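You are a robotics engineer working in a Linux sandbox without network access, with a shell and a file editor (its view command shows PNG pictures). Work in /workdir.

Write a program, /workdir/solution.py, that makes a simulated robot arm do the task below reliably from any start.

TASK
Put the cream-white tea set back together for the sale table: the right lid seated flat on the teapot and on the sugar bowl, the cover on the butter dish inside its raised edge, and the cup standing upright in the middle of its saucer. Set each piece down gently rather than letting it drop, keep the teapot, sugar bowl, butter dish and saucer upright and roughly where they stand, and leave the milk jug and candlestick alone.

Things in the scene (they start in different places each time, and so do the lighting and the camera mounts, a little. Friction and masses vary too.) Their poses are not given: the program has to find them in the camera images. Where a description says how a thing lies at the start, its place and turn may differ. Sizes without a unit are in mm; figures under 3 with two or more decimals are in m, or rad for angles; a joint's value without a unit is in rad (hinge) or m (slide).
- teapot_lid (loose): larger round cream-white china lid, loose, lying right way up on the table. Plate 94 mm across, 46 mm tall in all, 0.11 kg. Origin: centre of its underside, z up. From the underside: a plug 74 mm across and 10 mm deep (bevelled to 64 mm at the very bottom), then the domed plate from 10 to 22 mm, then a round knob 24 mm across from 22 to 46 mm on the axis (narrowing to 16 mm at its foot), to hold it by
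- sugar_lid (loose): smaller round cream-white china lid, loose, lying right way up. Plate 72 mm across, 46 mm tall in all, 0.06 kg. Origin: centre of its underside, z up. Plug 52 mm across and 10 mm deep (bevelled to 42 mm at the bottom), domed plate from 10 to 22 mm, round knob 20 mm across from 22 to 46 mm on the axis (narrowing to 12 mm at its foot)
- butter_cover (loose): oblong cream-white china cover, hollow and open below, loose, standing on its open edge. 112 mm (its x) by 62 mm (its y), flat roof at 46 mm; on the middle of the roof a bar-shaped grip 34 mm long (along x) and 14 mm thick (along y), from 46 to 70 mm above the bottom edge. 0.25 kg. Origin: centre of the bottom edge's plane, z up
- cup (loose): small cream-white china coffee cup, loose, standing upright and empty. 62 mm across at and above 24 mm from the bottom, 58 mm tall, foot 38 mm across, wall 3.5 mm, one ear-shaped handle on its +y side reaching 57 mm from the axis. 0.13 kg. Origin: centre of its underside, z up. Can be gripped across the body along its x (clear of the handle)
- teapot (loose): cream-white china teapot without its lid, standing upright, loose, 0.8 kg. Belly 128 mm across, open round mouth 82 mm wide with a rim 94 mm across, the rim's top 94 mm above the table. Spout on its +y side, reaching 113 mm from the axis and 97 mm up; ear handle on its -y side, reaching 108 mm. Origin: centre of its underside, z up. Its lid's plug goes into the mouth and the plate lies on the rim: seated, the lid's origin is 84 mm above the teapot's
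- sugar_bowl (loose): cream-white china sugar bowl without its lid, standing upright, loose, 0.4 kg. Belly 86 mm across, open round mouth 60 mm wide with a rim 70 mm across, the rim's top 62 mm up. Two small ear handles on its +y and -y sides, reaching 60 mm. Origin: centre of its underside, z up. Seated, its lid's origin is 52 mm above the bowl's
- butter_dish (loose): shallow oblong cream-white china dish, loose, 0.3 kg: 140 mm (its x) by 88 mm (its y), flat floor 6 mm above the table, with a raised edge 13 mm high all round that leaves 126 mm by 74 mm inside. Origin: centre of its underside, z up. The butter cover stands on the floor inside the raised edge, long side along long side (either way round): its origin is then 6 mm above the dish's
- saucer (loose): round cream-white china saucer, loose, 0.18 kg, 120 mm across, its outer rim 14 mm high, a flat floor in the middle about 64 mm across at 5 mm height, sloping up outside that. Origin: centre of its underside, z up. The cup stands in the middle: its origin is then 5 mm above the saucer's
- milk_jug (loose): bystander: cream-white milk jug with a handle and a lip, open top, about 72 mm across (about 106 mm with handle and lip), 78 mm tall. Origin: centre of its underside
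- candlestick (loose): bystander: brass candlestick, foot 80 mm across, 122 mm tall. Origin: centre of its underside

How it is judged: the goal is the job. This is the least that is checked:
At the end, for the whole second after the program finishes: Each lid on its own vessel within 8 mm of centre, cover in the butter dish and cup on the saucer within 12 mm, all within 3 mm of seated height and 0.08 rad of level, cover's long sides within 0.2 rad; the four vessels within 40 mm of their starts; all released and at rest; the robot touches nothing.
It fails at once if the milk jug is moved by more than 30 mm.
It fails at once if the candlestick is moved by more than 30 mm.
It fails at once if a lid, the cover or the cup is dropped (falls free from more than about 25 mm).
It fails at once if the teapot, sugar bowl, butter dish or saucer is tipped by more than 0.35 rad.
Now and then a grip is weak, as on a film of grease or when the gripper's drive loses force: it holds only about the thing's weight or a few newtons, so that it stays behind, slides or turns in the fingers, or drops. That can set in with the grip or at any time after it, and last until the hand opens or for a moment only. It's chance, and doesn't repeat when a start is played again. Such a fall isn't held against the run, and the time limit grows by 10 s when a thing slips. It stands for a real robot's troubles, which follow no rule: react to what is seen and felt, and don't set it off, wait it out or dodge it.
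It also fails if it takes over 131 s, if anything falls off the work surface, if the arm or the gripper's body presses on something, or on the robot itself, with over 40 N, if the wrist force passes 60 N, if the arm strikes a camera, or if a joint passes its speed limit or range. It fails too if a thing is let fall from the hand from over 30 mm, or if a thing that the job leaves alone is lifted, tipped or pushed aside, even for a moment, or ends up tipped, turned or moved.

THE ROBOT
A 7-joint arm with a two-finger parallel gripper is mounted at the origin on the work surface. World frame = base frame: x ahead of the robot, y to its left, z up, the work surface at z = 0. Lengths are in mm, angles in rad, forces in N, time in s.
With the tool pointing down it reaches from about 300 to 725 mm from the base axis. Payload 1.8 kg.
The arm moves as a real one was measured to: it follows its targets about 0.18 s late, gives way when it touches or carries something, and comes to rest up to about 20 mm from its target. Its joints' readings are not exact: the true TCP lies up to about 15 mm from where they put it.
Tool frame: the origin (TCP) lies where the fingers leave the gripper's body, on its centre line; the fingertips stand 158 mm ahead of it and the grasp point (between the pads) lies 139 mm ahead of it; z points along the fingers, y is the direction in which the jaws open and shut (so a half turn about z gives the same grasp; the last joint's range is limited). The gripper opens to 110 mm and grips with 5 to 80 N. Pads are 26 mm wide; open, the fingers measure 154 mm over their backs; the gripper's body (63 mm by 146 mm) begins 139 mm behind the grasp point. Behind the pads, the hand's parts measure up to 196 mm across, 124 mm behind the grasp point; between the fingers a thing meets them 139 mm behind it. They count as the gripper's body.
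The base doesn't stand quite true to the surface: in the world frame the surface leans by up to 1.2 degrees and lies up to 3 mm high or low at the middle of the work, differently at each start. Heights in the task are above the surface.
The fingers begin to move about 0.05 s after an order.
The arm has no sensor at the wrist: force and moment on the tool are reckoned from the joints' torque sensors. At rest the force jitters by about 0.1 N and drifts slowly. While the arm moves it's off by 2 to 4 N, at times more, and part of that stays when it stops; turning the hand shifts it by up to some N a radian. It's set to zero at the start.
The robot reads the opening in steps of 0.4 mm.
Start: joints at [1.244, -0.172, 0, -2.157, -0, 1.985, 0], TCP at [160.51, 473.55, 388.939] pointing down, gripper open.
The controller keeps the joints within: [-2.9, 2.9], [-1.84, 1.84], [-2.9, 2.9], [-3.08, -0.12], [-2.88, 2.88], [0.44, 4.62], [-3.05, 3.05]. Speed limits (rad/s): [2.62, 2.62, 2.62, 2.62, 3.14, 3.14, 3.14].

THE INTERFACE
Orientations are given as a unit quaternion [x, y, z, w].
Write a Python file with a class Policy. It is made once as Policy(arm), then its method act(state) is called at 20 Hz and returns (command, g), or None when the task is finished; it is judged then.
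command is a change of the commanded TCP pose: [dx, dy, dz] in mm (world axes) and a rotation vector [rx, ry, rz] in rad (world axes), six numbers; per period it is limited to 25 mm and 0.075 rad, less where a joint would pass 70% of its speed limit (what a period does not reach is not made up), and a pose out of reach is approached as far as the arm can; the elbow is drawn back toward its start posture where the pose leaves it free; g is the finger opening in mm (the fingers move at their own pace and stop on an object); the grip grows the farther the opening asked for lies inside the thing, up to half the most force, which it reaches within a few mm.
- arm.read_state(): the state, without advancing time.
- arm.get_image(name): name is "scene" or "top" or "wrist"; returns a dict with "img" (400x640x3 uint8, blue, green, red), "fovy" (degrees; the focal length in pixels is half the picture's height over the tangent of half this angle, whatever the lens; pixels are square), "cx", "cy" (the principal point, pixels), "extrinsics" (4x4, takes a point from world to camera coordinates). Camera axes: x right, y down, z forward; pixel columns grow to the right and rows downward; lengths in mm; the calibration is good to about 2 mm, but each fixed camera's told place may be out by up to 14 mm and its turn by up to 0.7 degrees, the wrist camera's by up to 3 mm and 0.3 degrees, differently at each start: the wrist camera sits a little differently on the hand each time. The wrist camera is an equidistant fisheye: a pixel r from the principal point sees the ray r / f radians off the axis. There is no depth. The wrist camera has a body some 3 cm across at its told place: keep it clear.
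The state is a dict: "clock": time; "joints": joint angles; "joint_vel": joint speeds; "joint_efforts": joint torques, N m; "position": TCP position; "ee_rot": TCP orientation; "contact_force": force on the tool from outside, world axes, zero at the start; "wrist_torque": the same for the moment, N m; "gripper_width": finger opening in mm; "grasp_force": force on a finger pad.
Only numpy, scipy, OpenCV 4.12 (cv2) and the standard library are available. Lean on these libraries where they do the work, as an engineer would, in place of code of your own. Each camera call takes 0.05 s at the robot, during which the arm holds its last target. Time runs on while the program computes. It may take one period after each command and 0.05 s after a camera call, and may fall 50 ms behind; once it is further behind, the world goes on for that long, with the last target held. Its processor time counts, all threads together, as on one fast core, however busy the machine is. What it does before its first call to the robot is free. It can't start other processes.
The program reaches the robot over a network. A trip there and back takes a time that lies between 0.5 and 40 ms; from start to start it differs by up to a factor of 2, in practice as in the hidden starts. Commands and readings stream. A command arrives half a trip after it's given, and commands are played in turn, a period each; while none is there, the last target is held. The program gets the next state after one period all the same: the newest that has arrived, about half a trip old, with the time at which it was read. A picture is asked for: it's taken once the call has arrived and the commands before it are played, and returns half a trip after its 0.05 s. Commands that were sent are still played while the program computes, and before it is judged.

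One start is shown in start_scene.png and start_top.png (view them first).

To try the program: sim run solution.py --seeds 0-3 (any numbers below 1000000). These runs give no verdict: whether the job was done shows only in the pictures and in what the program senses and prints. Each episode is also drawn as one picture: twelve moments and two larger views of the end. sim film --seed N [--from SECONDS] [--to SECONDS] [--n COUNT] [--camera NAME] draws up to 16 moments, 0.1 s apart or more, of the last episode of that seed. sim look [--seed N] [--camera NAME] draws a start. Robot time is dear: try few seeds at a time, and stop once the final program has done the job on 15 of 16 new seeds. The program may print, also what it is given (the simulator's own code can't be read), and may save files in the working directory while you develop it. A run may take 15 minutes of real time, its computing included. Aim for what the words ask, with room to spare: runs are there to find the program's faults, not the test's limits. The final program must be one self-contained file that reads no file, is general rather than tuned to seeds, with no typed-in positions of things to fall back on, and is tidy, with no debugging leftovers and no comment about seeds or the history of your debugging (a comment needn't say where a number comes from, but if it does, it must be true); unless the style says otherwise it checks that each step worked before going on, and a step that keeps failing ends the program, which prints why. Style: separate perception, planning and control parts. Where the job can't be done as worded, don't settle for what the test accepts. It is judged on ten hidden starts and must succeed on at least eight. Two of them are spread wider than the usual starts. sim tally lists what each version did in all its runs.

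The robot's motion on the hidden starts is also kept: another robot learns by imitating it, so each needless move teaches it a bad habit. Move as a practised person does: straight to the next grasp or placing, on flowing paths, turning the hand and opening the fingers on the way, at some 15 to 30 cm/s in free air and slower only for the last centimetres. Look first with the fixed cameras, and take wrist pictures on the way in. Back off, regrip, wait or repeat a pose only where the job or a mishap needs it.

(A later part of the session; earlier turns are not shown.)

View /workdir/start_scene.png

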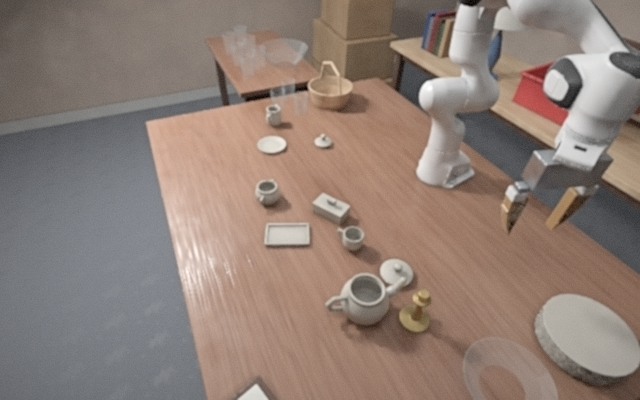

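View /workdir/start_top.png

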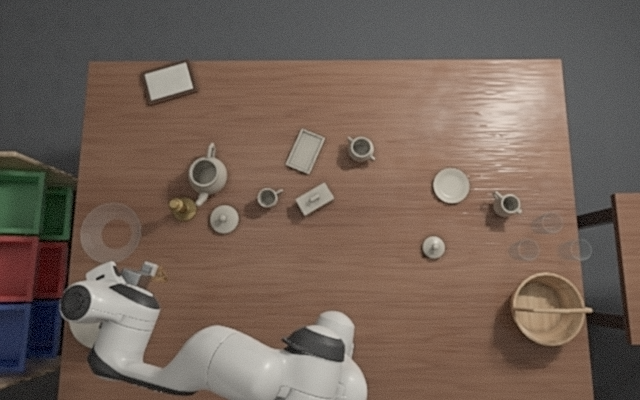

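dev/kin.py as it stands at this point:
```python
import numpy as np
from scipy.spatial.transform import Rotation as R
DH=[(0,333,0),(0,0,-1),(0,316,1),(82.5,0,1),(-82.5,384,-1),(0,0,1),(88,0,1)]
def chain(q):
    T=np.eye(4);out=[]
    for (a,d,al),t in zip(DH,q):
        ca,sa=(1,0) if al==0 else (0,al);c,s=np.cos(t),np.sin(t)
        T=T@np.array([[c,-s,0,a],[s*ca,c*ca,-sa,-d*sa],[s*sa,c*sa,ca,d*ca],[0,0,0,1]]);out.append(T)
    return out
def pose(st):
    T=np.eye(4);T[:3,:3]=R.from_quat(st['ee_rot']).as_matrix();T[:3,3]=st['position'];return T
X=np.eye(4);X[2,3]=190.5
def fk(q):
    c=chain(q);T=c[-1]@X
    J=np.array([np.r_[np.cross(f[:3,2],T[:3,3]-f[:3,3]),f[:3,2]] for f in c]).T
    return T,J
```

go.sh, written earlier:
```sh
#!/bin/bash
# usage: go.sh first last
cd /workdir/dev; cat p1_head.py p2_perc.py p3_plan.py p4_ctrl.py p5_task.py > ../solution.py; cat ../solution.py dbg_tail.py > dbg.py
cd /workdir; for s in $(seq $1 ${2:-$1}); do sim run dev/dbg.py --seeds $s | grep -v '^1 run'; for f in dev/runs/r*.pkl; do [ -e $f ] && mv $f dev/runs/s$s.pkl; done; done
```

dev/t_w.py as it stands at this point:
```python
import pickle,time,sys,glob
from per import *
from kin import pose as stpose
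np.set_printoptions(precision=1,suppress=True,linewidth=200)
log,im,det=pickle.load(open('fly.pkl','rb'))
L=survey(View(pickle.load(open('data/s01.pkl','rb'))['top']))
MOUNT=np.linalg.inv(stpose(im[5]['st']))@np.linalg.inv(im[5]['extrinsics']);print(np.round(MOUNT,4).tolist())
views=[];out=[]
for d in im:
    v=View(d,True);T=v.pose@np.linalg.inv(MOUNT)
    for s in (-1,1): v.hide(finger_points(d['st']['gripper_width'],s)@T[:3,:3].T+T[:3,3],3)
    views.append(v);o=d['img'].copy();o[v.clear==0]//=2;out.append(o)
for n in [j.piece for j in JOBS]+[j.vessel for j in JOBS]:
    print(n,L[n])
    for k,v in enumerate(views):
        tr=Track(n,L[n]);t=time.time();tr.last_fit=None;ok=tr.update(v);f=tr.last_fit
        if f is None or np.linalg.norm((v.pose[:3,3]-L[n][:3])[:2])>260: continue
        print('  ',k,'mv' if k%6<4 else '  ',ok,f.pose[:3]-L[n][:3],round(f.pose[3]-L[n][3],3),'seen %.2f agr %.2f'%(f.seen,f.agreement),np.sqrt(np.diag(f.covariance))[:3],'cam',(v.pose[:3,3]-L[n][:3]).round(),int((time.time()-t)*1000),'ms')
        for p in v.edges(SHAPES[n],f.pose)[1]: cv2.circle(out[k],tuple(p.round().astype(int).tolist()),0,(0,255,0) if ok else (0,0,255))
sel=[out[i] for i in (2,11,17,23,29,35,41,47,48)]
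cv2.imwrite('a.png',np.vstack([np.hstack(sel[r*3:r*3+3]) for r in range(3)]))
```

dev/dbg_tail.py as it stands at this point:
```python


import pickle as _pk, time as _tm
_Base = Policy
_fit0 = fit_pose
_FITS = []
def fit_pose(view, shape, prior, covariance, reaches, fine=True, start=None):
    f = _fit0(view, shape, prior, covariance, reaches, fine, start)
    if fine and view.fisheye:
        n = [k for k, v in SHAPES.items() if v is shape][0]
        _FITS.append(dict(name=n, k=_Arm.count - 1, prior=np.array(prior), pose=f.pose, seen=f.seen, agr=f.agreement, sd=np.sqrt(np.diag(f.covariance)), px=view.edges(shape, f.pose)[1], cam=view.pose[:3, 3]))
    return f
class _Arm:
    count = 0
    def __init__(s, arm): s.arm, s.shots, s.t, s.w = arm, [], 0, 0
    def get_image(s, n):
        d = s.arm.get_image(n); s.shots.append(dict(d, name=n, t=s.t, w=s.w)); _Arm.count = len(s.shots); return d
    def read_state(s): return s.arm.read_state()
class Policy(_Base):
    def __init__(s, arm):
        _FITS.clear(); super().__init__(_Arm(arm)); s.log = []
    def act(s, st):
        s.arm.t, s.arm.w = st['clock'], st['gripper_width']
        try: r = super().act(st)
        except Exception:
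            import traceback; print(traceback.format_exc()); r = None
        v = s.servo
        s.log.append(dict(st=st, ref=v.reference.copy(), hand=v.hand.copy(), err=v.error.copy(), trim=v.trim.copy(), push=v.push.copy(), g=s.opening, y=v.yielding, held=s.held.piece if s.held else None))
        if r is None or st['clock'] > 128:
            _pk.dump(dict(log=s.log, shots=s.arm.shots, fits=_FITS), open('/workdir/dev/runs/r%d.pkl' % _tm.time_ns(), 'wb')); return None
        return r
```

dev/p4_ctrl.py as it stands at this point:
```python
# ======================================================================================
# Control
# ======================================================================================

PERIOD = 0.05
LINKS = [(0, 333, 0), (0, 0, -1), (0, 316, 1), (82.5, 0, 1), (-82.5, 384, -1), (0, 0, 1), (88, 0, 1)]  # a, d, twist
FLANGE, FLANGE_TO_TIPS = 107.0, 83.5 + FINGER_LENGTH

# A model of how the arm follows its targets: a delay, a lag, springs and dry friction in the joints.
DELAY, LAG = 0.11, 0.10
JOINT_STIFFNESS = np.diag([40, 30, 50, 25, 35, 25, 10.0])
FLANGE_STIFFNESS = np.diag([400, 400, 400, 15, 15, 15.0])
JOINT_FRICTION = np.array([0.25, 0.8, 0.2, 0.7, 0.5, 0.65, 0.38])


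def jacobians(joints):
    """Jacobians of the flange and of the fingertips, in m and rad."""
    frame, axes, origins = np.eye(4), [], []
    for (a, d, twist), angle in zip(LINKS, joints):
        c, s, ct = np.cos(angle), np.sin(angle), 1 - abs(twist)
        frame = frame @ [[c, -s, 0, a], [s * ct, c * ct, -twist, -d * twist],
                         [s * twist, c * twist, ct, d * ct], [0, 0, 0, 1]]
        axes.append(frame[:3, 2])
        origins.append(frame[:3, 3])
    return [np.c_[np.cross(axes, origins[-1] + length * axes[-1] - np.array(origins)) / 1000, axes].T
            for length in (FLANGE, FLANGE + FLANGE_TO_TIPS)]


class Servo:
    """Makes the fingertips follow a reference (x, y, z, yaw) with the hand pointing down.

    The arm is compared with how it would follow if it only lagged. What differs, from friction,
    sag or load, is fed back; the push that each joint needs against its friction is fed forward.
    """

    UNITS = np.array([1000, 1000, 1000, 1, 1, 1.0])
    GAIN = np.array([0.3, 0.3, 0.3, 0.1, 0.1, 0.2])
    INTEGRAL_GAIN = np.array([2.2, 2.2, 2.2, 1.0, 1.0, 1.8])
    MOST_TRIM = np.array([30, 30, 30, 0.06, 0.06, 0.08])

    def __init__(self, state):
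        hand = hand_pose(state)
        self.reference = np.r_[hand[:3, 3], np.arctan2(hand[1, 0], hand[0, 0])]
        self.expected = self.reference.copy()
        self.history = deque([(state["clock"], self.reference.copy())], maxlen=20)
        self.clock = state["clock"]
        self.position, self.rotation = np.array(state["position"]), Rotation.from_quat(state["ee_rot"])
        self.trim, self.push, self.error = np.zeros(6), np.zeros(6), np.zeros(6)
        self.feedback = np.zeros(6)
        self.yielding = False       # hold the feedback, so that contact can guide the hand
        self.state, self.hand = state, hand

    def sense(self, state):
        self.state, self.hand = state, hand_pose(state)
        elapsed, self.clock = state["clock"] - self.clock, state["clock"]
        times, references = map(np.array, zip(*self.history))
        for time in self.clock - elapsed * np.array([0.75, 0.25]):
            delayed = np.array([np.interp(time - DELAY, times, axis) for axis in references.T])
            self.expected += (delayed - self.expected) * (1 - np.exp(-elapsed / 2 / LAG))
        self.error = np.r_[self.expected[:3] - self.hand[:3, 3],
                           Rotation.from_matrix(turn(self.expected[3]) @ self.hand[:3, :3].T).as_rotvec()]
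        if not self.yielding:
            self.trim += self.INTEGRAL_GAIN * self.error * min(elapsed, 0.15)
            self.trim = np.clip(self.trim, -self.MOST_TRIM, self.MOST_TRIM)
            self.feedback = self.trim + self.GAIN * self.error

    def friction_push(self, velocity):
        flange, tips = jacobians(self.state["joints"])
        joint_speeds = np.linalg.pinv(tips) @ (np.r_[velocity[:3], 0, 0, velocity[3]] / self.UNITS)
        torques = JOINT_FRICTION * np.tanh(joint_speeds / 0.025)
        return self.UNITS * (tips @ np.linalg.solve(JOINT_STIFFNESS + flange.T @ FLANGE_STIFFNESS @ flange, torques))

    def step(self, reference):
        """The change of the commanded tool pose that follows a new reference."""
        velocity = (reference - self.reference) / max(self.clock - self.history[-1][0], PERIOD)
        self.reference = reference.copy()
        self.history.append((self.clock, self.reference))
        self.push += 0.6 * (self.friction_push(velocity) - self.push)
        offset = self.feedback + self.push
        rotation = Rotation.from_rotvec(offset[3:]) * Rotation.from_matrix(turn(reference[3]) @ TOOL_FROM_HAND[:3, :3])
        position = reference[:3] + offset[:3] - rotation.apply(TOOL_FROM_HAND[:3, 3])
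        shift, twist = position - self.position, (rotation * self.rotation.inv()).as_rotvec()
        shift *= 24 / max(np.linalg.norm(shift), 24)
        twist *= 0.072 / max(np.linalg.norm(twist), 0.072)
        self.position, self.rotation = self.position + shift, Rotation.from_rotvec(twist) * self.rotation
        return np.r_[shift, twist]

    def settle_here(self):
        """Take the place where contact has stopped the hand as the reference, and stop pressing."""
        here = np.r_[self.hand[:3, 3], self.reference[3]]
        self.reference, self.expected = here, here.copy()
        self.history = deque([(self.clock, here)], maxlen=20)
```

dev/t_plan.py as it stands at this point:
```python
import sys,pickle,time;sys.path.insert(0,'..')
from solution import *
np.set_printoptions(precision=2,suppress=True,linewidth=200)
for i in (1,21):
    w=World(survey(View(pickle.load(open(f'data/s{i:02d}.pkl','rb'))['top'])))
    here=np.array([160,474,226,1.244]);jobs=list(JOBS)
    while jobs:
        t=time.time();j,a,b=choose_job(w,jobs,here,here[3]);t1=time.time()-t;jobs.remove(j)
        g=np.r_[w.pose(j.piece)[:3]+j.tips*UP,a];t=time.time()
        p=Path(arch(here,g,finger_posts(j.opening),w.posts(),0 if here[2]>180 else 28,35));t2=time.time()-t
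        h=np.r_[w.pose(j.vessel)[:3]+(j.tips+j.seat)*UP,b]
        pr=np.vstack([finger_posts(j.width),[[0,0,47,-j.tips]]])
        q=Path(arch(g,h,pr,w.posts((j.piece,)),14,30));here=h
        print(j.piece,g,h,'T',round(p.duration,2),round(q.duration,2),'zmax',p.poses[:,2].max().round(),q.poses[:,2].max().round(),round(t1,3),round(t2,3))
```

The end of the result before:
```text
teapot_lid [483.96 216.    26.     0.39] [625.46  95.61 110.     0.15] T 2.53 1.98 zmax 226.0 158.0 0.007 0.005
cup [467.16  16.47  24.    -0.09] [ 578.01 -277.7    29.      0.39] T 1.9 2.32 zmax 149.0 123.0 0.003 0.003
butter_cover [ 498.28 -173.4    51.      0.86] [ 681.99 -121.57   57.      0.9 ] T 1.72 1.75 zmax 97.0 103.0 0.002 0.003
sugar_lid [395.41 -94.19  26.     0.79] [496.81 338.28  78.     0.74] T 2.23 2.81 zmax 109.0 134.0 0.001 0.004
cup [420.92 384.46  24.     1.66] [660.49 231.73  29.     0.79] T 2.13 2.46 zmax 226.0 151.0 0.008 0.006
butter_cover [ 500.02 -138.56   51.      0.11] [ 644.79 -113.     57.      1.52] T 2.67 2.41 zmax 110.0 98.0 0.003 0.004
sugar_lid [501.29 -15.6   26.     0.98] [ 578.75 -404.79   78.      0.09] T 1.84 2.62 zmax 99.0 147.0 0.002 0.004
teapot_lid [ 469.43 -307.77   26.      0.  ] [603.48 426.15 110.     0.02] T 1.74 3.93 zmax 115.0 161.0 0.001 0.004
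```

```bash
cd /workdir/dev; cat > show.py <<'E'
import pickle,sys,numpy as np,cv2
np.set_printoptions(precision=1,suppress=True,linewidth=220)
D=pickle.load(open(f'runs/s{sys.argv[1]}.pkl','rb'));mode=sys.argv[2]
a,b=(float(sys.argv[3]),float(sys.argv[4])) if len(sys.argv)>3 else (0,999)
if mode=='log':
    for l in D['log']:
        s=l['st']
        if a<=s['clock']<=b: print('%.2f'%s['clock'],l['ref'][:3],l['hand'][:3,3],'e',l['err'][:3],np.degrees(l['err'][3:]),'trim',l['trim'][:3],'F',s['contact_force'],'g %.1f w %.1f gf %.1f'%(l['g'],s['gripper_width'],s['grasp_force']),'Y'*l['y'])
if mode=='fits':
    for f in D['fits']:
        t=D['shots'][f['k']]['t']
        if a<=t<=b: print('%.2f'%t,f['k'],f['name'],f['pose'][:3],round(f['pose'][3],3),'d',(f['pose']-f['prior'])[:3],'seen %.2f agr %.2f'%(f['seen'],f['agr']),f['sd'][:3],'cam',(f['cam']-f['pose'][:3]).round())
if mode=='pics':
    o=[]
    for k,s in enumerate(D['shots']):
        if a<=s['t']<=b:
            im=s['img'].copy()
            for f in D['fits']:
                if f['k']==k:
                    for p in f['px']: cv2.circle(im,tuple(p.round().astype(int).tolist()),1,(0,255,0) if f['agr']>.55 else (0,0,255),-1)
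            cv2.putText(im,'%d %.2f'%(k,s['t']),(10,390),0,.7,(255,255,255),2);o.append(im)
    n=3 if len(o)<=12 else 5
    while len(o)%n:o.append(o[0]*0)
    m=np.vstack([np.hstack(o[i:i+n]) for i in range(0,len(o),n)]);cv2.imwrite('a.png',cv2.resize(m,None,fx=3/n,fy=3/n,interpolation=cv2.INTER_AREA))
if mode=='plot':
    L=[l for l in D['log'] if a<=l['st']['clock']<=b];t=np.array([l['st']['clock'] for l in L]);x=(t-t[0])/(t[-1]-t[0])*1850+40
    H=np.array([l['hand'][:3,3] for l in L]);E=np.array([l['err'] for l in L]);F=np.array([l['st']['contact_force'] for l in L])
    im=np.full((1200,1900,3),255,np.uint8);col=[(0,0,255),(0,160,0),(255,0,0)]
    def pl(y0,sc,vs,name,tick):
        for k in (-1,0,1,2):cv2.line(im,(0,int(y0-k*tick*sc)),(1900,int(y0-k*tick*sc)),(215,215,215))
        cv2.putText(im,name+' tick %g'%tick,(5,y0-60),0,.5,(0,0,0))
        for v,c in zip(vs,col):cv2.polylines(im,[np.c_[x,y0-v*sc].astype(np.int32)],0,c,1,cv2.LINE_AA)
    for s in range(int(t[0])+1,int(t[-1])+1):xx=int(np.interp(s,t,x));cv2.line(im,(xx,0),(xx,1200),(230,230,230));cv2.putText(im,str(s),(xx,12),0,.4,(0,0,0))
    pl(220,.9,[H[:,2],np.linalg.norm(np.gradient(H,t,axis=0),axis=1)/2],'z, speed/2',100)
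    pl(400,8,E[:,:3].T,'err',5);pl(620,30,np.degrees(E[:,3:].T),'rot err',1);pl(850,10,F.T,'force',5)
    pl(1170,1.6,[np.array([l['st'][k] for l in L]) for k in('gripper_width','grasp_force')],'w,gf',50)
    cv2.imwrite('a.png',im)
E
./go.sh 1; python3 show.py 1 fits; python3 show.py 1 plot
```

View /workdir/dev/a.png

```text
seed 1: ran (22.82 s, 0.17 s of it while the program computed)
  peaks (forces smoothed over 0.04 s; joint_speed as a share of its limit): {'wrist_N': 6.25, 'joint_speed': 0.52}
  printed:
    teapot_lid touched True miss [-2.6  0.6 -3.5] grip [  5.67   1.27 -29.36  -0.39] skew [ 0.011 -0.002 -0.01 ] [-4.8  0.1  6.9] 8.1917
       after True [-2.41  0.3  -2.87 -0.58]
    cup touched True miss [-2.   1.9  5.4] grip [ -2.99   1.56 -20.16   1.4 ] skew [ 0.013 -0.007 -0.016] [-4.5 -1.  -1. ] 16.3417
       after True [-1.42  4.15 -0.24  1.8 ]
    the butter_cover slipped out
    Giving up: the butter_cover slipped out.
seed 1 drawn, picture: /workdir/pics/film_26_1.png
1.14 2 teapot_lid [503.2 194.4   9.1] -0.003 d [ 19.3 -21.7   9.1] seen 1.00 agr 1.00 [1.4 1.7 2.4] cam [-224.  270.  405.]
1.56 3 teapot_lid [503.8 192.    6.8] -0.003 d [ 0.6 -2.3 -2.3] seen 1.00 agr 1.00 [0.6 0.9 1.6] cam [-127.  189.  380.]
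1.88 4 teapot_lid [503.7 190.2   4.4] -0.003 d [ 0.2 -1.5 -2.1] seen 1.00 agr 1.00 [0.3 0.4 1.2] cam [-36. 105. 349.]
1.88 4 teapot [647.8  68.3   4. ] 0.349 d [ 2.5 -1.5 -0.4] seen 1.00 agr 1.00 [1.  1.2 1.3] cam [-181.  227.  349.]
2.09 5 teapot_lid [503.5 189.7   3.9] -0.003 d [ 0.  -0.4 -0.3] seen 0.92 agr 1.00 [0.2 0.3 1. ] cam [  4.  80. 325.]
2.09 5 teapot [647.3  68.4   4.1] 0.349 d [-0.2  0.3  0.3] seen 1.00 agr 1.00 [0.6 0.8 0.9] cam [-140.  201.  325.]
2.41 6 teapot_lid [502.8 189.    3.3] -0.003 d [-0.3 -0.5 -0.2] seen 0.75 agr 1.00 [0.3 0.3 0.9] cam [ 56.  44. 292.]
2.41 6 teapot [646.4  68.5   4. ] 0.349 d [-0.5  0.4  0.3] seen 1.00 agr 0.97 [0.4 0.6 0.7] cam [-88. 164. 291.]
5.28 7 teapot_lid [  6.3   1.3 -28.2] -0.394 d [ 1.9  1.3 -1.5] seen 0.62 agr 1.00 [0.2 0.2 1.1] cam [ 62.  16. 250.]
5.28 7 teapot [646.8  67.5   4.4] 0.35 d [ 0.2 -0.9  0.5] seen 1.00 agr 0.98 [0.3 0.6 0.7] cam [-76. 164. 316.]
5.54 8 teapot_lid [  5.7   1.7 -29.2] -0.394 d [-0.6  0.3 -1. ] seen 0.62 agr 1.00 [0.2 0.3 1.1] cam [ 63.  15. 251.]
5.54 8 teapot [647.   65.1   4.1] 0.35 d [ 0.1 -2.  -0.1] seen 1.00 agr 0.98 [0.3 0.6 1.1] cam [-59. 138. 389.]
5.76 9 teapot_lid [  5.6   1.6 -29.3] -0.394 d [-0.1 -0.1 -0.1] seen 0.62 agr 0.97 [0.3 0.3 1.1] cam [ 63.  15. 251.]
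5.76 9 teapot [646.4  64.1   3.1] 0.349 d [-0.1 -0.5 -0.3] seen 0.82 agr 0.92 [0.4 0.5 1.4] cam [-18.  84. 402.]
6.03 10 teapot_lid [  5.7   1.3 -29.4] -0.394 d [ 0.1 -0.3 -0.1] seen 0.62 agr 0.93 [0.3 0.3 1. ] cam [ 63.  16. 251.]
6.03 10 teapot [645.3  64.2   2.2] 0.349 d [-0.5  0.5 -0.4] seen 0.38 agr 0.72 [0.5 0.8 2.4] cam [ 39.  34. 385.]
8.59 11 teapot_lid [642.9  64.9  83.3] -0.231 d [-0.2 -1.1  0.5] seen 0.71 agr 0.97 [0.3 0.3 0.9] cam [ 58.  25. 251.]
9.16 12 saucer [ 595.6 -309.4   12.2] 0.0 d [-2.5  2.5 10.8] seen 0.75 agr 1.00 [0.7 3.  2.7] cam [103. 399. 359.]
9.47 13 saucer [ 595.4 -310.    11.1] 0.0 d [ 0.1 -0.9 -0.7] seen 1.00 agr 1.00 [0.5 1.6 1.6] cam [ 71. 371. 362.]
9.74 14 cup [481.7 -13.    2. ] 1.309 d [-3.5 -1.1 -4.9] seen 1.00 agr 0.98 [0.6 0.3 1.4] cam [112.  28. 330.]
9.74 14 saucer [ 595.4 -309.2    9. ] 0.0 d [ 0.4 -0.4 -1.6] seen 1.00 agr 1.00 [0.3 1.2 1.2] cam [ -1. 324. 323.]
9.96 15 cup [481.7 -11.8   1.7] 1.309 d [0.1 0.4 0.2] seen 1.00 agr 0.98 [0.3 0.2 1. ] cam [ 63.   7. 310.]
9.96 15 saucer [ 595.4 -308.6    7.7] 0.0 d [ 0.1 -0.2 -0.8] seen 1.00 agr 1.00 [0.4 1.  1. ] cam [-51. 303. 304.]
12.88 16 cup [ -3.1   1.6 -20.3] 1.403 d [0.1 1.6 1.4] seen 0.50 agr 0.90 [0.4 0.3 1.1] cam [ 72.  15. 242.]
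12.88 16 saucer [ 592.5 -312.5    6.8] 0.0 d [-1.3 -2.9  0.2] seen 1.00 agr 1.00 [0.3 0.6 1.1] cam [ -2. 189. 339.]
13.14 17 cup [ -3.    1.6 -20.1] 1.402 d [0.1 0.1 0.2] seen 0.50 agr 0.77 [0.4 0.3 1.1] cam [ 72.  15. 242.]
13.14 17 saucer [ 591.2 -313.8    6.9] 0.0 d [-0.8 -1.1  0.3] seen 0.75 agr 1.00 [0.3 0.5 1.1] cam [ 21. 149. 340.]
13.36 18 cup [ -2.9   1.7 -20. ] 1.402 d [0.  0.  0.1] seen 0.50 agr 0.77 [0.4 0.3 1.1] cam [ 72.  15. 242.]
13.36 18 saucer [ 589.8 -314.5    6.4] 0.0 d [-0.6 -0.3 -0.2] seen 0.52 agr 1.00 [0.4 0.6 1.6] cam [ 41.  98. 343.]
13.62 19 cup [ -3.    1.6 -20.2] 1.402 d [-0.1 -0.1 -0.2] seen 0.50 agr 0.67 [0.5 0.3 1.1] cam [ 72.  15. 242.]
13.62 19 saucer [ 589.  -314.7    4.2] 0.0 d [-0.2 -0.1 -1.8] seen 0.56 agr 1.00 [0.3 0.3 1.6] cam [ 59.  36. 319.]
16.69 20 cup [ 588.5 -309.9    9.1] 1.796 d [ 0.5  1.5 -4.6] seen 0.93 agr 0.60 [0.4 0.3 1. ] cam [ 59.  39. 247.]
17.46 21 butter_cover [ 508.4 -207.4    1.4] 0.845 d [-1.7 -0.7 -1.9] seen 0.57 agr 1.00 [1.  1.  2.7] cam [134. -53. 331.]
17.46 21 butter_dish [ 695.1 -158.1   -2.5] 0.895 d [-2.7 -0.9 -5.7] seen 0.77 agr 0.98 [0.3 0.4 1.7] cam [ -53. -103.  335.]
17.77 22 butter_cover [ 509.1 -207.2    1.4] 0.847 d [-0.3 -0.6 -0.1] seen 0.55 agr 1.00 [0.5 0.4 2. ] cam [ 91.   4. 325.]
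17.77 22 butter_dish [ 695.7 -157.7   -0.9] 0.897 d [-0.3 -0.4  1.5] seen 0.61 agr 1.00 [0.4 0.3 1.6] cam [-95. -46. 327.]
18.08 23 butter_cover [ 510.  -206.9    4.2] 0.85 d [-0.1 -0.6  2.8] seen 0.70 agr 1.00 [0.3 0.3 0.9] cam [ 32.  67. 315.]
18.08 23 butter_dish [ 694.6 -155.5    0.4] 0.897 d [-2.1  1.3  1.1] seen 0.70 agr 0.67 [0.7 0.5 2.7] cam [-152.   16.  319.]
20.34 24 butter_cover [ -0.2   0.  -47.2] 0.002 d [ 0.3  0.  -0.2] seen 0.48 agr 0.78 [0.3 0.4 2. ] cam [ 69.  17. 269.]
20.34 24 butter_dish [ 693.9 -154.1    5. ] 0.898 d [-0.9  1.2  4.6] seen 0.62 agr 0.91 [0.7 0.5 1.9] cam [-146.    9.  287.]
```

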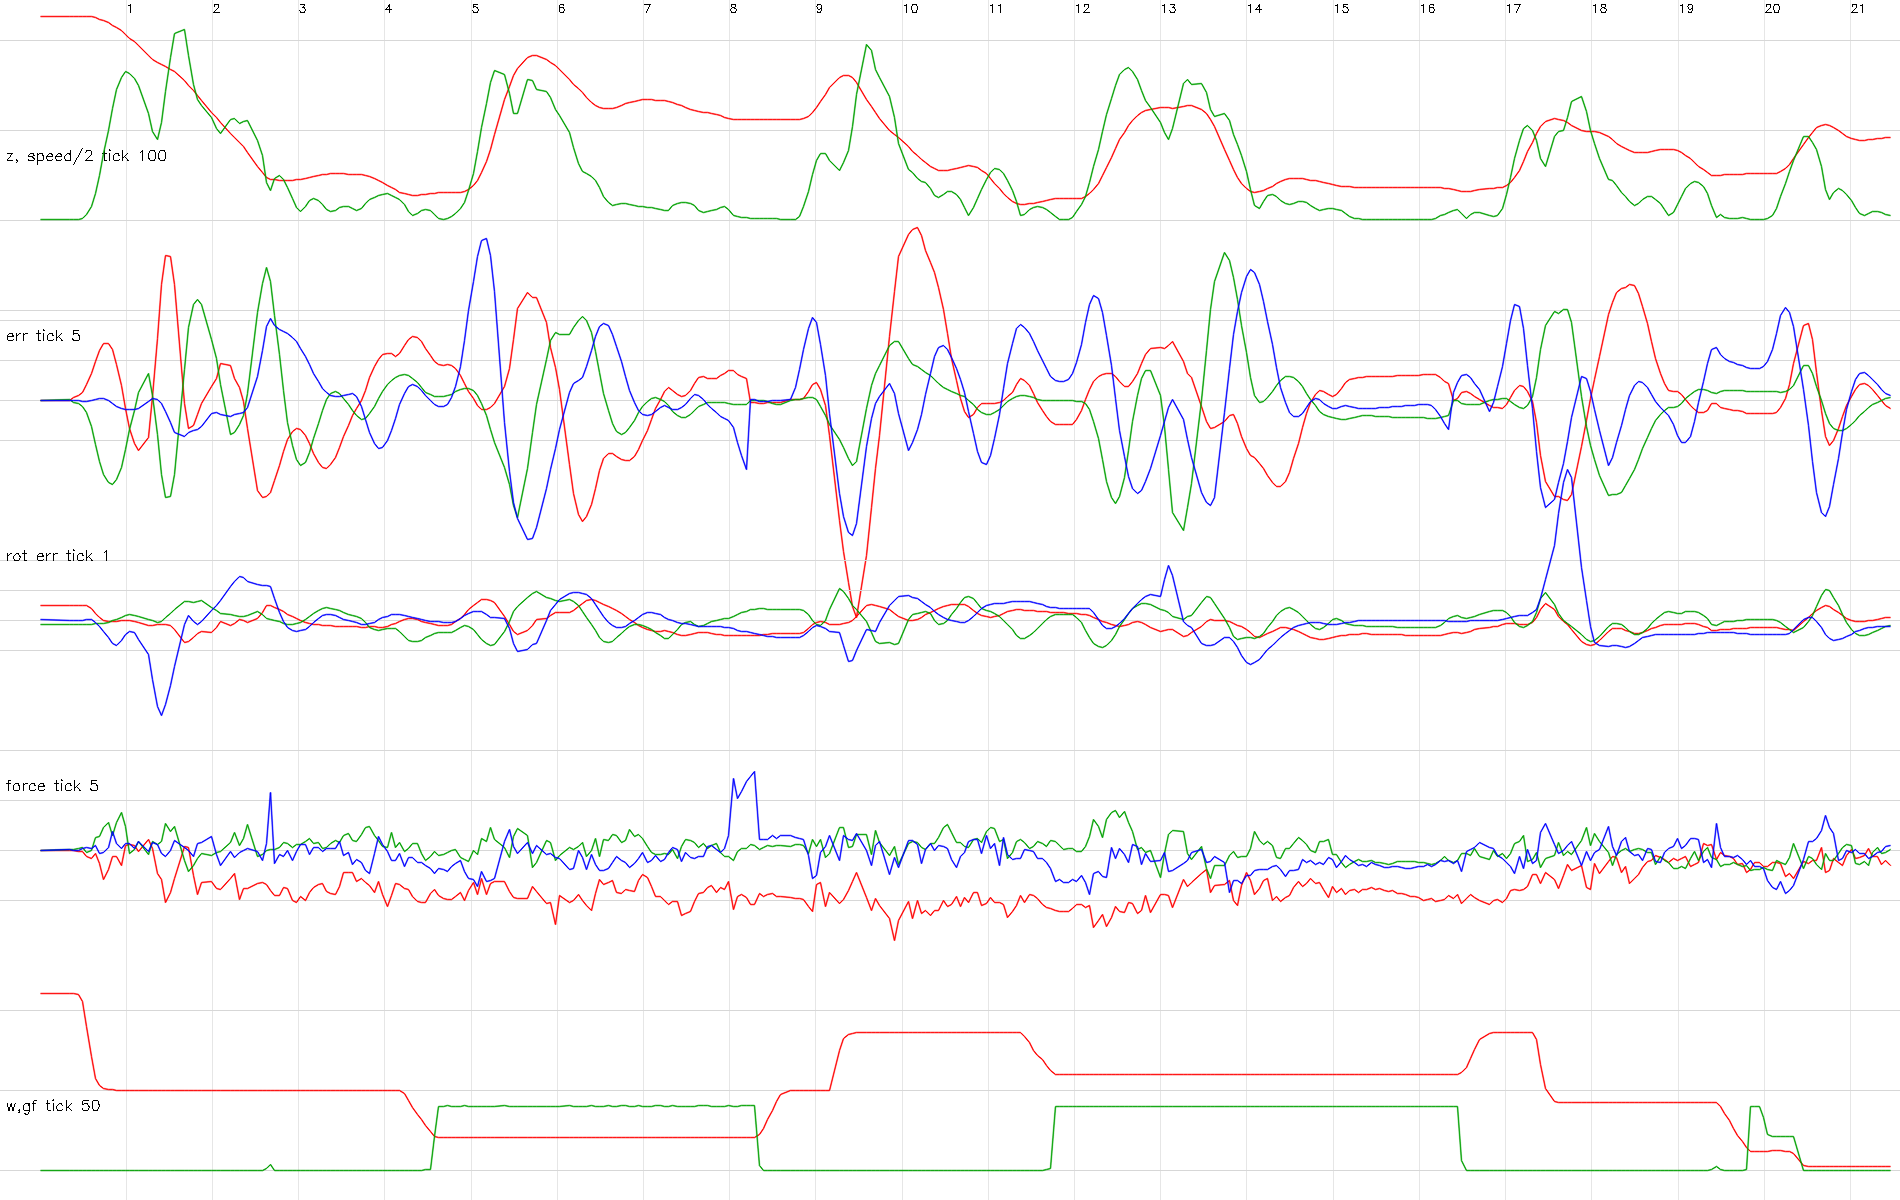

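```bash
cd /workdir/dev; sed -i 's/s.log.append(dict(st=st, /s.log.append(dict(st=st, cmd=None if r is None else r[0], /' dbg_tail.py; cat > ident2.py <<'E'
import pickle,sys,numpy as np,cv2
sys.path.insert(0,'..')
from kin import *
from scipy.optimize import least_squares
np.set_printoptions(precision=3,suppress=True,linewidth=200)
def load_fly():
    log=pickle.load(open('fly.pkl','rb'))[0]
    return [l[0] for l in log],np.array([l[1] for l in log]),R.concatenate([R.from_euler('z',l[2])*R.from_euler('x',np.pi) for l in log]),np.zeros(len(log))
def load_run(n,tmax=99):
    L=[l for l in pickle.load(open(f'runs/s{n}.pkl','rb'))['log'][:-1] if l['st']['clock']<tmax]
    p=np.array([160.66,473.49,388.9]);r=R.from_euler('z',1.244)*R.from_euler('x',np.pi);P=[];Rs=[]
    p0=L[0]['st']['position'].copy();r0=R.from_quat(L[0]['st']['ee_rot']);fb=0
    for l in L:
        if l.get('cmd') is not None: c=l['cmd']
        else:
            if not l['y']: fb=l['trim']+np.array([.3,.3,.3,.1,.1,.2])*l['err']
            o=fb+l['push'];rot=R.from_rotvec(o[3:])*R.from_euler('z',l['ref'][3])*R.from_euler('x',np.pi);pos=l['ref'][:3]+o[:3]-rot.apply([0,0,158])
            a=pos-p0;b=(rot*r0.inv()).as_rotvec();a*=24/max(24,np.linalg.norm(a));b*=.072/max(.072,np.linalg.norm(b));p0=p0+a;r0=R.from_rotvec(b)*r0;c=np.r_[a,b]
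        p=p+c[:3];r=R.from_rotvec(c[3:])*r;P.append(p);Rs.append(r)
    m={None:0,'cup':.13,'teapot_lid':.11,'sugar_lid':.06,'butter_cover':.25}
    return [l['st'] for l in L],np.array(P),R.concatenate(Rs),np.array([m[l['held']] for l in L])
def jp(c,p,n): 
    J=np.zeros((3,7))
    for i in range(n):J[:,i]=np.cross(c[i][:3,2],p-c[i][:3,3])/1000
    return J
def mats(q):
    c=chain(q);z=c[6][:3,2];fl=c[6][:3,3]+107*z
    Jf=np.vstack([jp(c,fl,7),np.array([f[:3,2] for f in c]).T]);Jt=jp(c,fl+241.5*z,7)
    e=jp(c,c[3][:3,3],3);w=jp(c,c[4][:3,3],4);h=jp(c,fl+40*z,7)
    return Jf,Jt,np.array([e.T@e,w.T@w,h.T@h])
DT=1/160
def prep(S,P,Rs,m):
    t=np.array([s['clock'] for s in S]);Q=np.array([s['joints'] for s in S]);C=[]
    for k in range(len(S)):
        q=Q[min(k+4,len(S)-1)].copy()
        for _ in range(3):
            T,J=fk(q);q=q+np.linalg.pinv(J)@np.r_[P[k]-T[:3,3],(Rs[k]*R.from_matrix(T[:3,:3]).inv()).as_rotvec()]
        C.append(q)
    C=np.array(C);tk=np.c_[t[1:]-.0499,t[1:]].ravel();Ck=np.stack([np.vstack([C[:1],C[:-2]]),C[:-1]],1).reshape(-1,7)
    ms=[mats(q) for q in Q]
    F=np.array([s['contact_force'] for s in S]);W=np.array([s['gripper_width'] for s in S]);Y=np.ones(len(t))
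    return dict(t=t,Q=Q,tk=tk,Ck=Ck,Jf=np.array([a[0] for a in ms]),Jt=np.array([a[1] for a in ms]),Ms=np.array([a[2] for a in ms]),m=m,w=Y)
Kq=np.array([40,30,50,25,35,25,10.]);Dq=np.array([4,6,5,5,3,2,1.])
names='d tf kx kr dx dr ks ds me mw mh a1 a2 f1 f2 f3 f4 f5 f6 f7 g'.split()
x0=np.array([.04,.05,400,15,37,2,1,1,3,3,2,.2,.1,.4,1,.3,.8,.6,.78,.45,.3])
def simulate(Xs,D):
    n=len(Xs);t=D['t'];tt=np.arange(0,t[-1],DT);idx=np.clip(np.searchsorted(t,tt),0,len(t)-1)
    C=np.stack([np.stack([np.interp(tt-x[0],D['tk'],D['Ck'][:,j]) for j in range(7)],1) for x in Xs],1)
    q=np.tile(D['Q'][0],(n,1));v=q*0;c=C[0].copy();out=[];last=-1;al=1-np.exp(-DT/Xs[:,1:2]);f=Xs[:,13:20];fr=v*0
    for i,k in enumerate(idx):
        if k!=last:
            J=D['Jf'][k];A=J[:3].T@J[:3];B=J[3:].T@J[3:];e=lambda j:Xs[:,j,None,None]
            K=e(6)*np.diag(Kq)+e(2)*A+e(3)*B;Dm=e(7)*np.diag(Dq)+e(4)*A+e(5)*B
            M=np.einsum('nk,kij->nij',Xs[:,8:11],D['Ms'][k])+e(11)*np.diag([1,1,1,1,0,0,0])+e(12)*np.diag([0,0,0,0,1,1,1])
            Mi=np.linalg.inv(M+DT*Dm);dg=np.einsum('nii->ni',Mi);G=-9.81*(Xs[:,20:21]*J[2]+D['m'][k]*D['Jt'][k][2]);last=k
        c+=al*(C[i]-c)
        tau=(K@(c-q)[...,None]-Dm@v[...,None])[...,0]+G
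        for _ in range(3):
            vn=v+DT*(Mi@(tau+fr)[...,None])[...,0];fr=np.clip(fr-0.6*vn/(DT*dg),-f,f)
        v=v+DT*(Mi@(tau+fr)[...,None])[...,0];q=q+DT*v;out.append(q)
    out=np.array(out);k=np.clip(t/DT-1,0,len(tt)-1.001);i=k.astype(int);w=(k-i)[:,None,None]
    dq=out[i]*(1-w)+out[i+1]*w-D['Q'][:,None]
    return np.concatenate([1000*np.einsum('tij,tnj->nti',D['Jt'],dq),100*np.einsum('tij,tnj->nti',D['Jf'][:,3:],dq)],2)*D['w'][:,None]
if __name__=='__main__':
    Ds=[prep(*load_fly()),prep(*load_run(1))]
    t=Ds[1]['t'];Ds[1]['w'][((t>2.6)&(t<3))|((t>8)&(t<9))|((t>14)&(t<17))|(t>19.3)]=0
    def res(Xs): return np.concatenate([simulate(Xs,D).reshape(len(Xs),-1) for D in Ds],1)
    def fun(y): return np.r_[res((x0*np.exp(y))[None])[0],3*y]
    def jac(y):
        r=res(x0*np.exp(y+np.vstack([0*y,.02*np.eye(len(y))])));return np.vstack([((r[1:]-r[0])/.02).T,3*np.eye(len(y))])
    r=least_squares(fun,0*x0,jac,max_nfev=14,verbose=1,loss='soft_l1',f_scale=2);x=x0*np.exp(r.x)
    print(dict(zip(names,x.round(3).tolist())));np.save('x.npy',x)
    for D in Ds: e=simulate(x[None],D)[0];print(e.std(0),e.mean(0),abs(e).max(0))
E
time python3 ident2.py
```

```text
The maximum number of function evaluations is exceeded.
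Function evaluations 14, initial cost 6.2176e+03, final cost 3.3268e+03, first-order optimality 1.40e+01.
{'d': 0.072, 'tf': 0.008, 'kx': 559.862, 'kr': 50.445, 'dx': 58.793, 'dr': 6.512, 'ks': 0.488, 'ds': 0.686, 'me': 4.227, 'mw': 2.459, 'mh': 5.766, 'a1': 0.03, 'a2': 0.005, 'f1': 0.408, 'f2': 1.116, 'f3': 0.216, 'f4': 0.631, 'f5': 0.588, 'f6': 0.623, 'f7': 0.686, 'g': 0.513}
[1.686 1.208 1.012 0.345 0.479 0.259] [-2.143  0.17   0.158  0.145 -0.114 -0.416] [5.918 3.349 3.158 0.957 1.311 0.847]
[1.556 0.985 1.114 0.405 0.33  0.337] [-1.153 -0.072  0.153  0.061 -0.125 -0.117] [5.766 4.314 4.331 1.403 1.216 1.454]

real	0m15.901s
user	0m19.658s
sys	0m0.144s
```

```bash
cd /workdir/dev; cat > p4_ctrl.py <<'E'
# ======================================================================================
# Control
# ======================================================================================

PERIOD = 0.05
PICTURE_TIME = 0.066
LINKS = [(0, 333, 0), (0, 0, -1), (0, 316, 1), (82.5, 0, 1), (-82.5, 384, -1), (0, 0, 1), (88, 0, 1)]  # a, d, twist
FLANGE, FLANGE_TO_TIPS = 107.0, 83.5 + FINGER_LENGTH

# A model of how the arm follows its targets, in SI units: a delay, springs and dampers at the
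# joints and at the flange, dry friction, and masses at the elbow, the wrist and the hand.
DELAY = 0.10
JOINT_STIFFNESS = np.diag([20, 15, 25, 12, 17, 12, 5.0])
JOINT_DAMPING = np.diag([2.7, 4.1, 3.4, 3.4, 2.1, 1.4, 0.7])
FLANGE_STIFFNESS = np.diag([560, 560, 560, 50, 50, 50.0])
FLANGE_DAMPING = np.diag([59, 59, 59, 6.5, 6.5, 6.5])
JOINT_FRICTION = np.array([0.35, 1.0, 0.2, 0.55, 0.5, 0.55, 0.55])
MASSES = (4.2, 2.5, 5.8)


def arm_model(joints):
    """The fingertips' Jacobian and the joint-space stiffness, damping and inertia."""
    frame, axes, origins = np.eye(4), np.zeros((7, 3)), np.zeros((7, 3))
    for i, ((a, d, twist), angle) in enumerate(zip(LINKS, joints)):
        c, s, ct = np.cos(angle), np.sin(angle), 1 - abs(twist)
        frame = frame @ [[c, -s, 0, a], [s * ct, c * ct, -twist, -d * twist],
                         [s * twist, c * twist, ct, d * ct], [0, 0, 0, 1]]
        axes[i], origins[i] = frame[:3, 2], frame[:3, 3]

    def jacobian(point, moved_by=7):
        return np.c_[np.cross(axes, point - origins) / 1000, axes].T * (np.arange(7) < moved_by)

    flange, tips, hand = (jacobian(origins[6] + (FLANGE + ahead) * axes[6]) for ahead in (0, FLANGE_TO_TIPS, 40))
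    inertia = sum(mass * j[:3].T @ j[:3]
                  for mass, j in zip(MASSES, (jacobian(origins[3], 3), jacobian(origins[4], 4), hand)))
    return (tips, JOINT_STIFFNESS + flange.T @ FLANGE_STIFFNESS @ flange,
            JOINT_DAMPING + flange.T @ FLANGE_DAMPING @ flange, inertia)


class Servo:
    """Makes the fingertips follow a reference (x, y, z, yaw) with the hand pointing down.

    The reference is smoothed, and the target runs ahead of it by what the arm's springs must
    stretch to move it so. What error remains, from sag, load or the model, is fed back.
    """

    UNITS = np.array([1000, 1000, 1000, 1, 1, 1.0])
    SMOOTHING = 0.05                # time constant of each of the reference's three filter stages
    GAIN = np.array([0.2, 0.2, 0.2, 0.1, 0.1, 0.1])
    INTEGRAL_GAIN = np.array([2.0, 2.0, 2.0, 1.0, 1.0, 1.5])
    MOST_TRIM = np.array([25, 25, 25, 0.05, 0.05, 0.06])
    FRICTION_SPEED = 0.03

    def __init__(self, state):
        self.state, self.hand, self.clock = state, hand_pose(state), state["clock"]
        self.position, self.rotation = np.array(state["position"]), Rotation.from_quat(state["ee_rot"])
        self.trim, self.feedback, self.error = np.zeros(6), np.zeros(6), np.zeros(6)
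        self.yielding = False       # hold the feedback, so that contact can guide the hand
        self.lead = 0.0             # extra time that the next target has to last
        self.rest_at(np.r_[self.hand[:3, 3], np.arctan2(self.hand[1, 0], self.hand[0, 0])])

    def rest_at(self, pose):
        self.reference = pose
        self.stages = np.tile(pose, (3, 1))
        self.history = deque([np.r_[self.clock, pose]], maxlen=10)

    def sense(self, state):
        elapsed = state["clock"] - self.clock
        self.state, self.hand, self.clock = state, hand_pose(state), state["clock"]
        times, *axes = np.array(self.history).T
        expected = np.array([np.interp(self.clock - DELAY, times, axis) for axis in axes])
        self.error = np.r_[expected[:3] - self.hand[:3, 3],
                           Rotation.from_matrix(turn(expected[3]) @ self.hand[:3, :3].T).as_rotvec()]
        if not self.yielding:
            self.trim += self.INTEGRAL_GAIN * self.error * min(elapsed, 0.1)
            self.trim = np.clip(self.trim, -self.MOST_TRIM, self.MOST_TRIM)
            self.feedback = self.trim + self.GAIN * self.error

    def smooth(self, reference):
        """Advance the filter to now; gives the smoothed pose, its speed and its acceleration."""
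        elapsed = min(self.clock - self.history[-1][0], 0.2)
        for part in np.linspace(0.1, 1, 10):
            inputs = np.vstack([self.reference + part * (reference - self.reference), self.stages[:2]])
            self.stages += (inputs - self.stages) * elapsed / 10 / self.SMOOTHING
        self.reference = reference
        first, second, pose = self.stages
        self.history.append(np.r_[self.clock, pose])
        return pose, (second - pose) / self.SMOOTHING, (first - 2 * second + pose) / self.SMOOTHING ** 2

    def stretch(self, speed, acceleration):
        tips, stiffness, damping, inertia = arm_model(self.state["joints"])
        to_joints = np.linalg.pinv(tips)[:, [0, 1, 2, 5]] / self.UNITS[[0, 1, 2, 5]]
        joint_speeds = to_joints @ speed
        torques = (inertia @ to_joints @ acceleration + damping @ joint_speeds
                   + JOINT_FRICTION * np.tanh(joint_speeds / self.FRICTION_SPEED))
        return self.UNITS * (tips @ np.linalg.solve(stiffness, torques))

    def step(self, reference):
        """The change of the commanded tool pose that follows a new reference."""
        pose, speed, acceleration = self.smooth(reference)
        pose, self.lead = pose + speed * self.lead / 2, 0.0
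        offset = self.feedback + self.stretch(speed, acceleration)
        rotation = Rotation.from_rotvec(offset[3:]) * Rotation.from_matrix(turn(pose[3]) @ TOOL_FROM_HAND[:3, :3])
        position = pose[:3] + offset[:3] - rotation.apply(TOOL_FROM_HAND[:3, 3])
        shift, twist = position - self.position, (rotation * self.rotation.inv()).as_rotvec()
        shift *= 24.5 / max(np.linalg.norm(shift), 24.5)
        twist *= 0.074 / max(np.linalg.norm(twist), 0.074)
        self.position, self.rotation = self.position + shift, Rotation.from_rotvec(twist) * self.rotation
        return np.r_[shift, twist]

    def settle_here(self):
        """Take the place where contact has stopped the hand as the reference, and so stop pressing."""
        self.rest_at(np.r_[self.hand[:3, 3], self.reference[3]])


E
cat > fake.py <<'E'
import sys,pickle,numpy as np
from ident2 import mats,Kq,Dq,fk,R,DT
exec(''.join(open(f).read() for f in ('p1_head.py','p2_perc.py','p3_plan.py','p4_ctrl.py')))
np.set_printoptions(precision=2,suppress=True,linewidth=200)
class Fake:
    def __init__(s,x):
        s.x=x;s.q0=np.array([1.244,-0.172,0,-2.157,0,1.985,0]);s.q=s.q0.copy();s.v=0*s.q;s.c=s.q.copy();s.t=0;s.T=[-1,0];s.C=[s.c.copy()]*2;T,_=fk(s.q);s.p=T[:3,3];s.r=R.from_matrix(T[:3,:3]);s.fr=0*s.q;s.m=0
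    def st(s):
        T,_=fk(s.q);return dict(clock=s.t,joints=s.q.copy(),position=T[:3,3],ee_rot=R.from_matrix(T[:3,:3]).as_quat())
    def adv(s,dur):
        x=s.x;J,Jt,Ms=mats(s.q);A=J[:3].T@J[:3];B=J[3:].T@J[3:]
        K=x[6]*np.diag(Kq)+x[2]*A+x[3]*B;D=x[7]*np.diag(Dq)+x[4]*A+x[5]*B;M=np.tensordot(x[8:11],Ms,1)+np.diag([x[11]]*4+[x[12]]*3)
        n=round(dur/DT);dt=dur/n;Mi=np.linalg.inv(M+dt*D);dg=np.diag(Mi);G=-9.81*(x[20]*J[2]+s.m*Jt[2]);C=np.array(s.C[-8:]);T=s.T[-8:]
        for _ in range(n):
            s.t+=dt;c=np.array([np.interp(s.t-x[0]-x[1],T,a) for a in C.T]);tau=K@(c-s.q)-D@s.v+G
            for _ in range(3): s.fr=np.clip(s.fr-.6*(s.v+dt*Mi@(tau+s.fr))/(dt*dg),-x[13:20],x[13:20])
            s.v=s.v+dt*Mi@(tau+s.fr);s.q=s.q+dt*s.v
    def cmd(s,c):
        s.p=s.p+c[:3];s.r=R.from_rotvec(c[3:])*s.r
        for _ in range(2):
            T,J=fk(s.c);Jp=np.linalg.pinv(J);s.c=s.c+Jp@np.r_[s.p-T[:3,3],(s.r*R.from_matrix(T[:3,:3]).inv()).as_rotvec()]+.004*(np.eye(7)-Jp@J)@(s.q0-s.c)
        s.T+=[s.t+1e-4,s.t+.05];s.C+=[s.C[-1],s.c.copy()];s.adv(.05)
def paths(i):
    w=World(survey(View(pickle.load(open(f'data/s{i:02d}.pkl','rb'))['top'])));here=np.array([160,474,226,1.244]);jobs=list(JOBS);o=[]
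    while jobs:
        j,a,b=choose_job(w,jobs,here,here[3]);jobs.remove(j);g=np.r_[w.pose(j.piece)[:3]+j.tips*UP,a]
        o.append((Path(arch(here,g,finger_posts(j.opening),w.posts(),0 if here[2]>180 else 28,35)),0,20))
        here=np.r_[w.pose(j.vessel)[:3]+(j.tips+j.seat)*UP,b]
        o.append((Path(arch(g,here,np.vstack([finger_posts(j.width),[[0,0,47,-j.tips]]]),w.posts((j.piece,)),14,30),35,10),.15,12))
    return o
PS=[paths(i) for i in (1,21)]
def trial(x):
    E=[];Z=[];A=[]
    for ps in PS:
        f=Fake(x);f.adv(.5);sv=Servo(f.st())
        for p,m,gate in ps:
            f.m=m;t0=f.t;pics=[a for a in (220,140,85,45) if a<p.left[0]-20];e=0;z=0
            while f.t-t0<p.duration+.6:
                sv.sense(f.st());due=pics and p.remaining(f.t-t0)<pics[0]
                if due: sv.lead=PICTURE_TIME;pics.pop(0)
                f.cmd(sv.step(p.at(f.t-t0)))
                if due:f.adv(.067)
                A.append(np.linalg.norm(sv.error[:3]));d=sv.hand[:3,3]-p.poses[-1,:3]
                if f.t-t0>p.duration*.6 and d[2]<gate:e=max(e,np.hypot(*d[:2]));z=min(z,d[2])
            E.append(e);Z.append(z)
    return 'xy mean %.2f max %.2f  under %.1f  path rms %.1f max %.1f'%(np.mean(E),max(E),min(Z),np.sqrt(np.mean(np.square(A))),max(A))
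if __name__=='__main__':
    x=np.load('x.npy');x2=x.copy();x2[13:20]*=1.4;x2[0]+=.015;x3=x.copy();x3[13:20]*=.65;x3[8:11]*=.85
    def go(l): print(l);[print('    ',trial(a)) for a in (x,x2,x3)]
    go('base')
    for ki,kp in ((1,0),(3,.3),(3,.7)):
        Servo.INTEGRAL_GAIN[:3]=ki;Servo.GAIN[:3]=kp;go((ki,kp))
    Servo.INTEGRAL_GAIN[:3]=2;Servo.GAIN[:3]=.2
    for d in (.08,.12): DELAY=d;go(d)
    DELAY=.1;Servo.FRICTION_SPEED=.012;go('fs')
E
time python3 fake.py
```

```text
base
     xy mean 3.15 max 5.94  under -3.5  path rms 4.1 max 13.8
     xy mean 5.72 max 11.14  under -4.2  path rms 7.1 max 18.7
     xy mean 2.53 max 4.01  under -3.3  path rms 3.2 max 11.4
(1, 0)
     xy mean 4.20 max 6.20  under -2.0  path rms 4.9 max 13.5
     xy mean 6.53 max 10.59  under -3.3  path rms 8.5 max 19.0
     xy mean 3.44 max 5.19  under -2.5  path rms 3.8 max 10.7
(3, 0.3)
     xy mean 2.41 max 4.71  under -4.5  path rms 4.1 max 14.0
     xy mean 4.46 max 10.80  under -6.0  path rms 6.7 max 19.5
     xy mean 2.13 max 4.25  under -3.7  path rms 3.2 max 13.2
(3, 0.7)
     xy mean 2.56 max 4.67  under -5.5  path rms 3.8 max 13.8
     xy mean 4.23 max 8.35  under -8.9  path rms 6.0 max 17.8
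     xy mean 2.03 max 4.03  under -2.8  path rms 2.9 max 11.6
0.08
     xy mean 4.34 max 7.31  under -4.9  path rms 5.9 max 18.2
     xy mean 7.06 max 12.61  under -5.4  path rms 8.7 max 22.9
     xy mean 4.05 max 5.74  under -4.7  path rms 4.8 max 15.4
0.12
     xy mean 2.03 max 4.32  under -1.8  path rms 2.9 max 9.8
     xy mean 4.32 max 9.28  under -2.7  path rms 5.6 max 15.7
     xy mean 1.47 max 2.52  under -1.5  path rms 2.3 max 7.9
fs
     xy mean 3.21 max 6.12  under -4.0  path rms 4.1 max 13.3
     xy mean 5.83 max 11.29  under -4.8  path rms 6.9 max 18.2
     xy mean 2.58 max 3.96  under -3.8  path rms 3.2 max 12.2

real	0m55.301s
user	0m55.715s
sys	0m0.108s
```

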